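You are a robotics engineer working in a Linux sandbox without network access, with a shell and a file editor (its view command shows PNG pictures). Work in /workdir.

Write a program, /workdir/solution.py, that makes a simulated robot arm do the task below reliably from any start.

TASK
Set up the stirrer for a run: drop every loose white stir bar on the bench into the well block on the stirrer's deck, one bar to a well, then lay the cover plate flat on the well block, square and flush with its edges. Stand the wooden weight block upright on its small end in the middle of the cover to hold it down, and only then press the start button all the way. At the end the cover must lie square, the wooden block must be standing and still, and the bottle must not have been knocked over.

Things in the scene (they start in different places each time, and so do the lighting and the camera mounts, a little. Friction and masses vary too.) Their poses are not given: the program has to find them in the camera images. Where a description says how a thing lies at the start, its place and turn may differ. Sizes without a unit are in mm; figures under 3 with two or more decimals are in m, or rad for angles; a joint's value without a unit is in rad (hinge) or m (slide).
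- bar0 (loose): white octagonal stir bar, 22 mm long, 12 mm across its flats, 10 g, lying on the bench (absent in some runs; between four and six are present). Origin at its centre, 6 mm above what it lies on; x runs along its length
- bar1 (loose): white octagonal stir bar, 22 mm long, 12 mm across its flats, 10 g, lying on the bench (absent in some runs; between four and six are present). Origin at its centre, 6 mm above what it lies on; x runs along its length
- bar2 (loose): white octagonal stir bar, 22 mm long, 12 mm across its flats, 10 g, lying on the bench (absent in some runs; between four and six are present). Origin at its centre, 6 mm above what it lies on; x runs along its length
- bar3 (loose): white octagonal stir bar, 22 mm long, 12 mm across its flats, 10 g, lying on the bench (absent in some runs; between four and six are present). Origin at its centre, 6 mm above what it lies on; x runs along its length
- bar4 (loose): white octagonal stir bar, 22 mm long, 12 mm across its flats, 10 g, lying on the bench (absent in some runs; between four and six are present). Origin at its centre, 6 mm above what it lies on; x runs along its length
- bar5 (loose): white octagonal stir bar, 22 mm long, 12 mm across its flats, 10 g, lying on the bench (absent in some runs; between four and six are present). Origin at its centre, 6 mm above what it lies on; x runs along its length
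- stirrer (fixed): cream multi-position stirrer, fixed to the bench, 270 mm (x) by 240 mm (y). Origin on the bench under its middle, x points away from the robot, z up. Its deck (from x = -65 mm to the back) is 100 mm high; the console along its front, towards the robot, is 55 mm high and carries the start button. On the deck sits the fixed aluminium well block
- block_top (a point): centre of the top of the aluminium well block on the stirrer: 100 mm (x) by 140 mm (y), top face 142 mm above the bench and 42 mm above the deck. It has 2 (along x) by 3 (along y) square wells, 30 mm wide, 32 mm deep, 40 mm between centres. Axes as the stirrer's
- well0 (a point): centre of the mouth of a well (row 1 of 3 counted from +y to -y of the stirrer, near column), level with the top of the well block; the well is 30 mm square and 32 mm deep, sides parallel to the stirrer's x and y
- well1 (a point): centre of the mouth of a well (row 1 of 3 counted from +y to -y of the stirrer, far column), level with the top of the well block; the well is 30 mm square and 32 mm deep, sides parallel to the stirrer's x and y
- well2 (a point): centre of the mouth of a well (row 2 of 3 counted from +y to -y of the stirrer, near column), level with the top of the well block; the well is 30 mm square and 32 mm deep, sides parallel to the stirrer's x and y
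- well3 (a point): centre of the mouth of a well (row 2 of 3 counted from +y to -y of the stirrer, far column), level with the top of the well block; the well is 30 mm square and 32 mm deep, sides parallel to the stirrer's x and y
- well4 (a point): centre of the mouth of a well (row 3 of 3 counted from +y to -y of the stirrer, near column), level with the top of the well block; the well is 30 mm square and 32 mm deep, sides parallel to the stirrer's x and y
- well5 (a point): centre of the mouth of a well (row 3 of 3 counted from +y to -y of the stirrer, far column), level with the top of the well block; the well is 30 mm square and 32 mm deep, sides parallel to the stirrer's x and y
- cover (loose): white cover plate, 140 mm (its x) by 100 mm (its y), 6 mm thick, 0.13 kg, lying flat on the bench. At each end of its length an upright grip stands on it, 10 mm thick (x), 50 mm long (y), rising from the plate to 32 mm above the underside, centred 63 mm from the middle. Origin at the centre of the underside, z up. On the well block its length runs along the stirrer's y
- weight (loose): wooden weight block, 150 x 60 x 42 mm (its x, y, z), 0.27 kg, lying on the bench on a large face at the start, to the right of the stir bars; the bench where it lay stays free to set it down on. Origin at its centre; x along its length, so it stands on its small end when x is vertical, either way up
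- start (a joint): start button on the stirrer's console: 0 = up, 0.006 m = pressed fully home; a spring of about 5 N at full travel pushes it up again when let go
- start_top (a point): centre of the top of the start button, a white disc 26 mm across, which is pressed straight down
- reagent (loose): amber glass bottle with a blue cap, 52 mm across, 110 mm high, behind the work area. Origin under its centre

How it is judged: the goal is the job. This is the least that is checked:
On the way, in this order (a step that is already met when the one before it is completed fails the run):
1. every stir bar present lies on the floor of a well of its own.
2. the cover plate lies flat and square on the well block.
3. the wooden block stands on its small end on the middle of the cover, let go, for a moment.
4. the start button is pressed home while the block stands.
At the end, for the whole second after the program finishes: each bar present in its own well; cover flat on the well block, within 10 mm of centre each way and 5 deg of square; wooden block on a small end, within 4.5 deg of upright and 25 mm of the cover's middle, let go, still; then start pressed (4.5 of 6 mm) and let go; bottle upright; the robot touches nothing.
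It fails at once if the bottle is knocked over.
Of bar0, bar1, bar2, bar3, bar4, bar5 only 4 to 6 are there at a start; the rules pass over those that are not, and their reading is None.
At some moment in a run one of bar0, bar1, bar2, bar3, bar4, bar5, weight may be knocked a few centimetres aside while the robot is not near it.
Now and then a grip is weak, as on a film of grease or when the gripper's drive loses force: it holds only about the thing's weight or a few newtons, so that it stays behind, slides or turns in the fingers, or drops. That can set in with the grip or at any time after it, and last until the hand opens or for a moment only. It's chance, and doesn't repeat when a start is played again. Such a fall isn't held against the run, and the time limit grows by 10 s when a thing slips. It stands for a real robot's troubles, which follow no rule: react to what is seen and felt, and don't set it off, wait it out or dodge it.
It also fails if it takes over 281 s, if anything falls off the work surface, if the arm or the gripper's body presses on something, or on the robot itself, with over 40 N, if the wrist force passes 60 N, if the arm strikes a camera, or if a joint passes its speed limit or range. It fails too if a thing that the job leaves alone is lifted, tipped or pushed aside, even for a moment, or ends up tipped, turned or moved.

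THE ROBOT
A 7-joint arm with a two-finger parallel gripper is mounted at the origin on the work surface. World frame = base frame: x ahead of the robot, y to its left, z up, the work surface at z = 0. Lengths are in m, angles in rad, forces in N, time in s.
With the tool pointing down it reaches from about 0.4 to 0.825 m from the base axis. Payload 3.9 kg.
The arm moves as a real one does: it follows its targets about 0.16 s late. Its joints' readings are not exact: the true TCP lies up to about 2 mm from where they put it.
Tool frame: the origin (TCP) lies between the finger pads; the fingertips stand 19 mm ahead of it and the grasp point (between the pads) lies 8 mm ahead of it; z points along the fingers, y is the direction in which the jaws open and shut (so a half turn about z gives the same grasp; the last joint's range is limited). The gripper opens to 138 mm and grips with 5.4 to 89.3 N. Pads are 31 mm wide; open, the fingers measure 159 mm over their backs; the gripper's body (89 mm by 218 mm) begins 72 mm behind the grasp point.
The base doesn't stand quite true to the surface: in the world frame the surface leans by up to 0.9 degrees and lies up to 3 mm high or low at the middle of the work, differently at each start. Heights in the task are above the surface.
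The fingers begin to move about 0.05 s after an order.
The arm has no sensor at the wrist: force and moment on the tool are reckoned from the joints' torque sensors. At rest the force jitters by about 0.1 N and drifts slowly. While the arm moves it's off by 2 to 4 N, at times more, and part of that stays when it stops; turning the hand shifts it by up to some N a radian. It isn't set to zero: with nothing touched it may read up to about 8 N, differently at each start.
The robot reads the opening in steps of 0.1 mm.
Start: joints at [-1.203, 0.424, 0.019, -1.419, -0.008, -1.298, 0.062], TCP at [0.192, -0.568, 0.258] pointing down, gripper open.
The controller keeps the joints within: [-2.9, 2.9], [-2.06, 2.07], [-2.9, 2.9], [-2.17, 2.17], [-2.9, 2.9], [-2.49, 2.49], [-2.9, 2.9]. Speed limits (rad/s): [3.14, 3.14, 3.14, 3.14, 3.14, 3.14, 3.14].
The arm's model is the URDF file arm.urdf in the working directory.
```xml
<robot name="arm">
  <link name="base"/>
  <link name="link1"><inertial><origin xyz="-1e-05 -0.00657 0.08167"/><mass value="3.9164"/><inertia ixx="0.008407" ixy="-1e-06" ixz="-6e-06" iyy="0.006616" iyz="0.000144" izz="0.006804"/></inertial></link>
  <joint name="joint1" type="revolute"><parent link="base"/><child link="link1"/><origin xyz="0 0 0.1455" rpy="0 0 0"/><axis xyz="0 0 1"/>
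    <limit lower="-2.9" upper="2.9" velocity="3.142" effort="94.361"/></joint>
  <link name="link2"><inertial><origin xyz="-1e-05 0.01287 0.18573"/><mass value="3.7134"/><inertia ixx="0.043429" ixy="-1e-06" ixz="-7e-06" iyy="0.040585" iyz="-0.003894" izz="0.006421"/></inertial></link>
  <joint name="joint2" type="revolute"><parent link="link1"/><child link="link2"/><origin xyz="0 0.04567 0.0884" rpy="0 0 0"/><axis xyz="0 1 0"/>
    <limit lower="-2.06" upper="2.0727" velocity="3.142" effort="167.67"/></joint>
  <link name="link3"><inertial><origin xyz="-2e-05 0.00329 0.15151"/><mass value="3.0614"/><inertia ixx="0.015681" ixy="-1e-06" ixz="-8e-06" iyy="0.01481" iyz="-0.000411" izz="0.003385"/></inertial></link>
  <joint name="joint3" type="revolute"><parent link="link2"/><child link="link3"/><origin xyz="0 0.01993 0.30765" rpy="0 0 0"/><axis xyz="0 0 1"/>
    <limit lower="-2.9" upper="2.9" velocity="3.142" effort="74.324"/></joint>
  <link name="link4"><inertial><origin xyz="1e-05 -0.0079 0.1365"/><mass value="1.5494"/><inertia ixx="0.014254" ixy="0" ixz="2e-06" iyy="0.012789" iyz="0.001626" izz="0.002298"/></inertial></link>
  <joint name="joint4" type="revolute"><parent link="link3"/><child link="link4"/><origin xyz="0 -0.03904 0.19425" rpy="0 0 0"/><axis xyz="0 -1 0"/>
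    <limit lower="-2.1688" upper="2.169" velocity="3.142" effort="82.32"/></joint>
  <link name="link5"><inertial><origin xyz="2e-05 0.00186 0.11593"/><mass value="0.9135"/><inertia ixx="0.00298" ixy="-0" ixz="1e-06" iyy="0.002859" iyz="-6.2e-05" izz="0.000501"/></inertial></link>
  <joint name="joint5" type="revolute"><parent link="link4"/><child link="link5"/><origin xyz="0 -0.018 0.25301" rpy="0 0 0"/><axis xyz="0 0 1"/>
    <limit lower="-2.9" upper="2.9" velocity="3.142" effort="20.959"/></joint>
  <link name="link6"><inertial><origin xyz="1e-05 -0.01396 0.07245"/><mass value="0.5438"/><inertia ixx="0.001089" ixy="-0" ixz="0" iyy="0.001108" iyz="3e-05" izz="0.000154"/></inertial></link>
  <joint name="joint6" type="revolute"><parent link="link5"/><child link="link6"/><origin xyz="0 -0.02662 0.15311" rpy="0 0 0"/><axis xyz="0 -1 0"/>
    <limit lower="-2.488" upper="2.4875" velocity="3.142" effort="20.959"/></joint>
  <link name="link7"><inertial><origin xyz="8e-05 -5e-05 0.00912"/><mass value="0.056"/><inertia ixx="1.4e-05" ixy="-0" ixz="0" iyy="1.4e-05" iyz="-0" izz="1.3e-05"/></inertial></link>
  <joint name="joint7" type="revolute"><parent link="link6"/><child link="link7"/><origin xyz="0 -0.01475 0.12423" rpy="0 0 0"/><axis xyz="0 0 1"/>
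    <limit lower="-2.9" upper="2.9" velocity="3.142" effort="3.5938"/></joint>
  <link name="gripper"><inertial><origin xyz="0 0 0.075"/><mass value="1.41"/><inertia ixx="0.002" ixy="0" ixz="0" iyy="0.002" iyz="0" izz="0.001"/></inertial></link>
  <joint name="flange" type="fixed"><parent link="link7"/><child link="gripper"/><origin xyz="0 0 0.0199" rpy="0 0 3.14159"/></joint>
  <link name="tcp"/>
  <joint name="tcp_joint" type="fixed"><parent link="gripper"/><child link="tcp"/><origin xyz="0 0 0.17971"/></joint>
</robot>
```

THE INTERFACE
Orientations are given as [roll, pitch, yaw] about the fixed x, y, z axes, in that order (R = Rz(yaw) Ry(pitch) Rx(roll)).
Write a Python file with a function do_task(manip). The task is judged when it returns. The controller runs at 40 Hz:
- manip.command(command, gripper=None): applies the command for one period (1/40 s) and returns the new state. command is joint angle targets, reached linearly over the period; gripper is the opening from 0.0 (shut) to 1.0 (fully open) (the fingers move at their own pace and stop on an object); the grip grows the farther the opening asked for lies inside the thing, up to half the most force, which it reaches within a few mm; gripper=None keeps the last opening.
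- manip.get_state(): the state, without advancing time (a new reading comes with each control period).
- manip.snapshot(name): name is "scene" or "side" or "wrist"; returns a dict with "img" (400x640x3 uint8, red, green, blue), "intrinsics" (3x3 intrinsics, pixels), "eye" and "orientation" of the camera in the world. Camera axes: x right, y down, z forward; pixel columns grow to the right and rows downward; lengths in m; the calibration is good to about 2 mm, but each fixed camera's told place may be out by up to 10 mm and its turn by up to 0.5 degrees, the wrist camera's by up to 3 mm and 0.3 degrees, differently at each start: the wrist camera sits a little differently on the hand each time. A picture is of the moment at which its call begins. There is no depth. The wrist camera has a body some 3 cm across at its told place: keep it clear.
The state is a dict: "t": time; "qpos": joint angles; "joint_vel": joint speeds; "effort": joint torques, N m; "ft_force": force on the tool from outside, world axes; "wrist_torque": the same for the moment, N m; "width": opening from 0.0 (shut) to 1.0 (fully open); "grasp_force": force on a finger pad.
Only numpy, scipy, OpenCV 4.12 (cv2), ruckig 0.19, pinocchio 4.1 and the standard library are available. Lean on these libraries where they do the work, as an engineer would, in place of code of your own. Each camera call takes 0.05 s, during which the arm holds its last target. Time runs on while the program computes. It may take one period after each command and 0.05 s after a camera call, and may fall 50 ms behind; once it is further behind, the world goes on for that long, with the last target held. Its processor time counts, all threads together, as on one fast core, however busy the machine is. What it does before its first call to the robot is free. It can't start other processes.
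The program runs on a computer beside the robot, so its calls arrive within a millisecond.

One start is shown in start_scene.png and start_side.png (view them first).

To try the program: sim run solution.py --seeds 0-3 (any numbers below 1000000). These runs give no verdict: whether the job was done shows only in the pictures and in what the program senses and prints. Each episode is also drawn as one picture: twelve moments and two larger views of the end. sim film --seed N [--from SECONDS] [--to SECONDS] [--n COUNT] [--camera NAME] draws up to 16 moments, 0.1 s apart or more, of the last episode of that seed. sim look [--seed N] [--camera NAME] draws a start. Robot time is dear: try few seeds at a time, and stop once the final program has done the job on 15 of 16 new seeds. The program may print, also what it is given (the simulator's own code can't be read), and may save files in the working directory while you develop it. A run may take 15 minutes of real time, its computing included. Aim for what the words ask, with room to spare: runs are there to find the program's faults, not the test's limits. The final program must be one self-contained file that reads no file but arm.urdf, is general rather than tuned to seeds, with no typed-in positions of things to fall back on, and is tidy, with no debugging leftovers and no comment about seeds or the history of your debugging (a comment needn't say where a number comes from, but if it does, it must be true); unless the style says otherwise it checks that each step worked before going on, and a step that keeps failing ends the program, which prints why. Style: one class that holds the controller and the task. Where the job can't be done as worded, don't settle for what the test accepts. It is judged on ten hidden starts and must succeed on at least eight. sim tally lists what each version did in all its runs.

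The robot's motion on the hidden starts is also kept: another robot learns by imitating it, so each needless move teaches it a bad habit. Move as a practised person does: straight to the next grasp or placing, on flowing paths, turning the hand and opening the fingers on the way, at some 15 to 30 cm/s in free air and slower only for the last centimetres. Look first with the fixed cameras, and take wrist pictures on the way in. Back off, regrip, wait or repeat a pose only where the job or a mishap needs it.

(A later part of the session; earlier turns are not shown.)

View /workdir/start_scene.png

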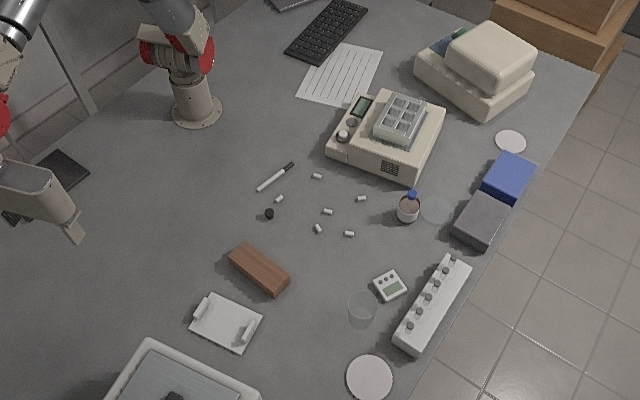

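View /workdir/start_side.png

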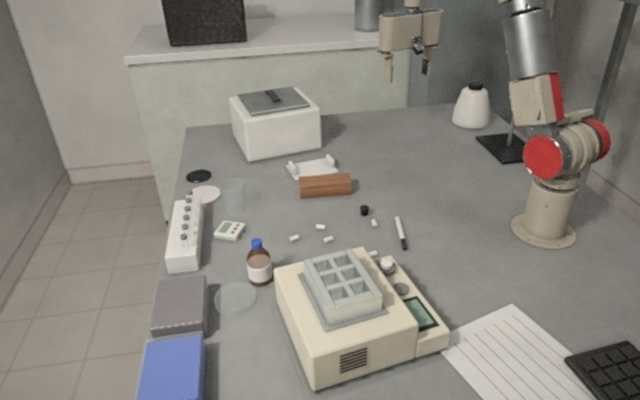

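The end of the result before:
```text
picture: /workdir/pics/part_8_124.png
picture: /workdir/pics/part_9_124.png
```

View /workdir/pics/part_8_124.png

View /workdir/pics/part_9_124.png

View /workdir/pics/film_71_122.png

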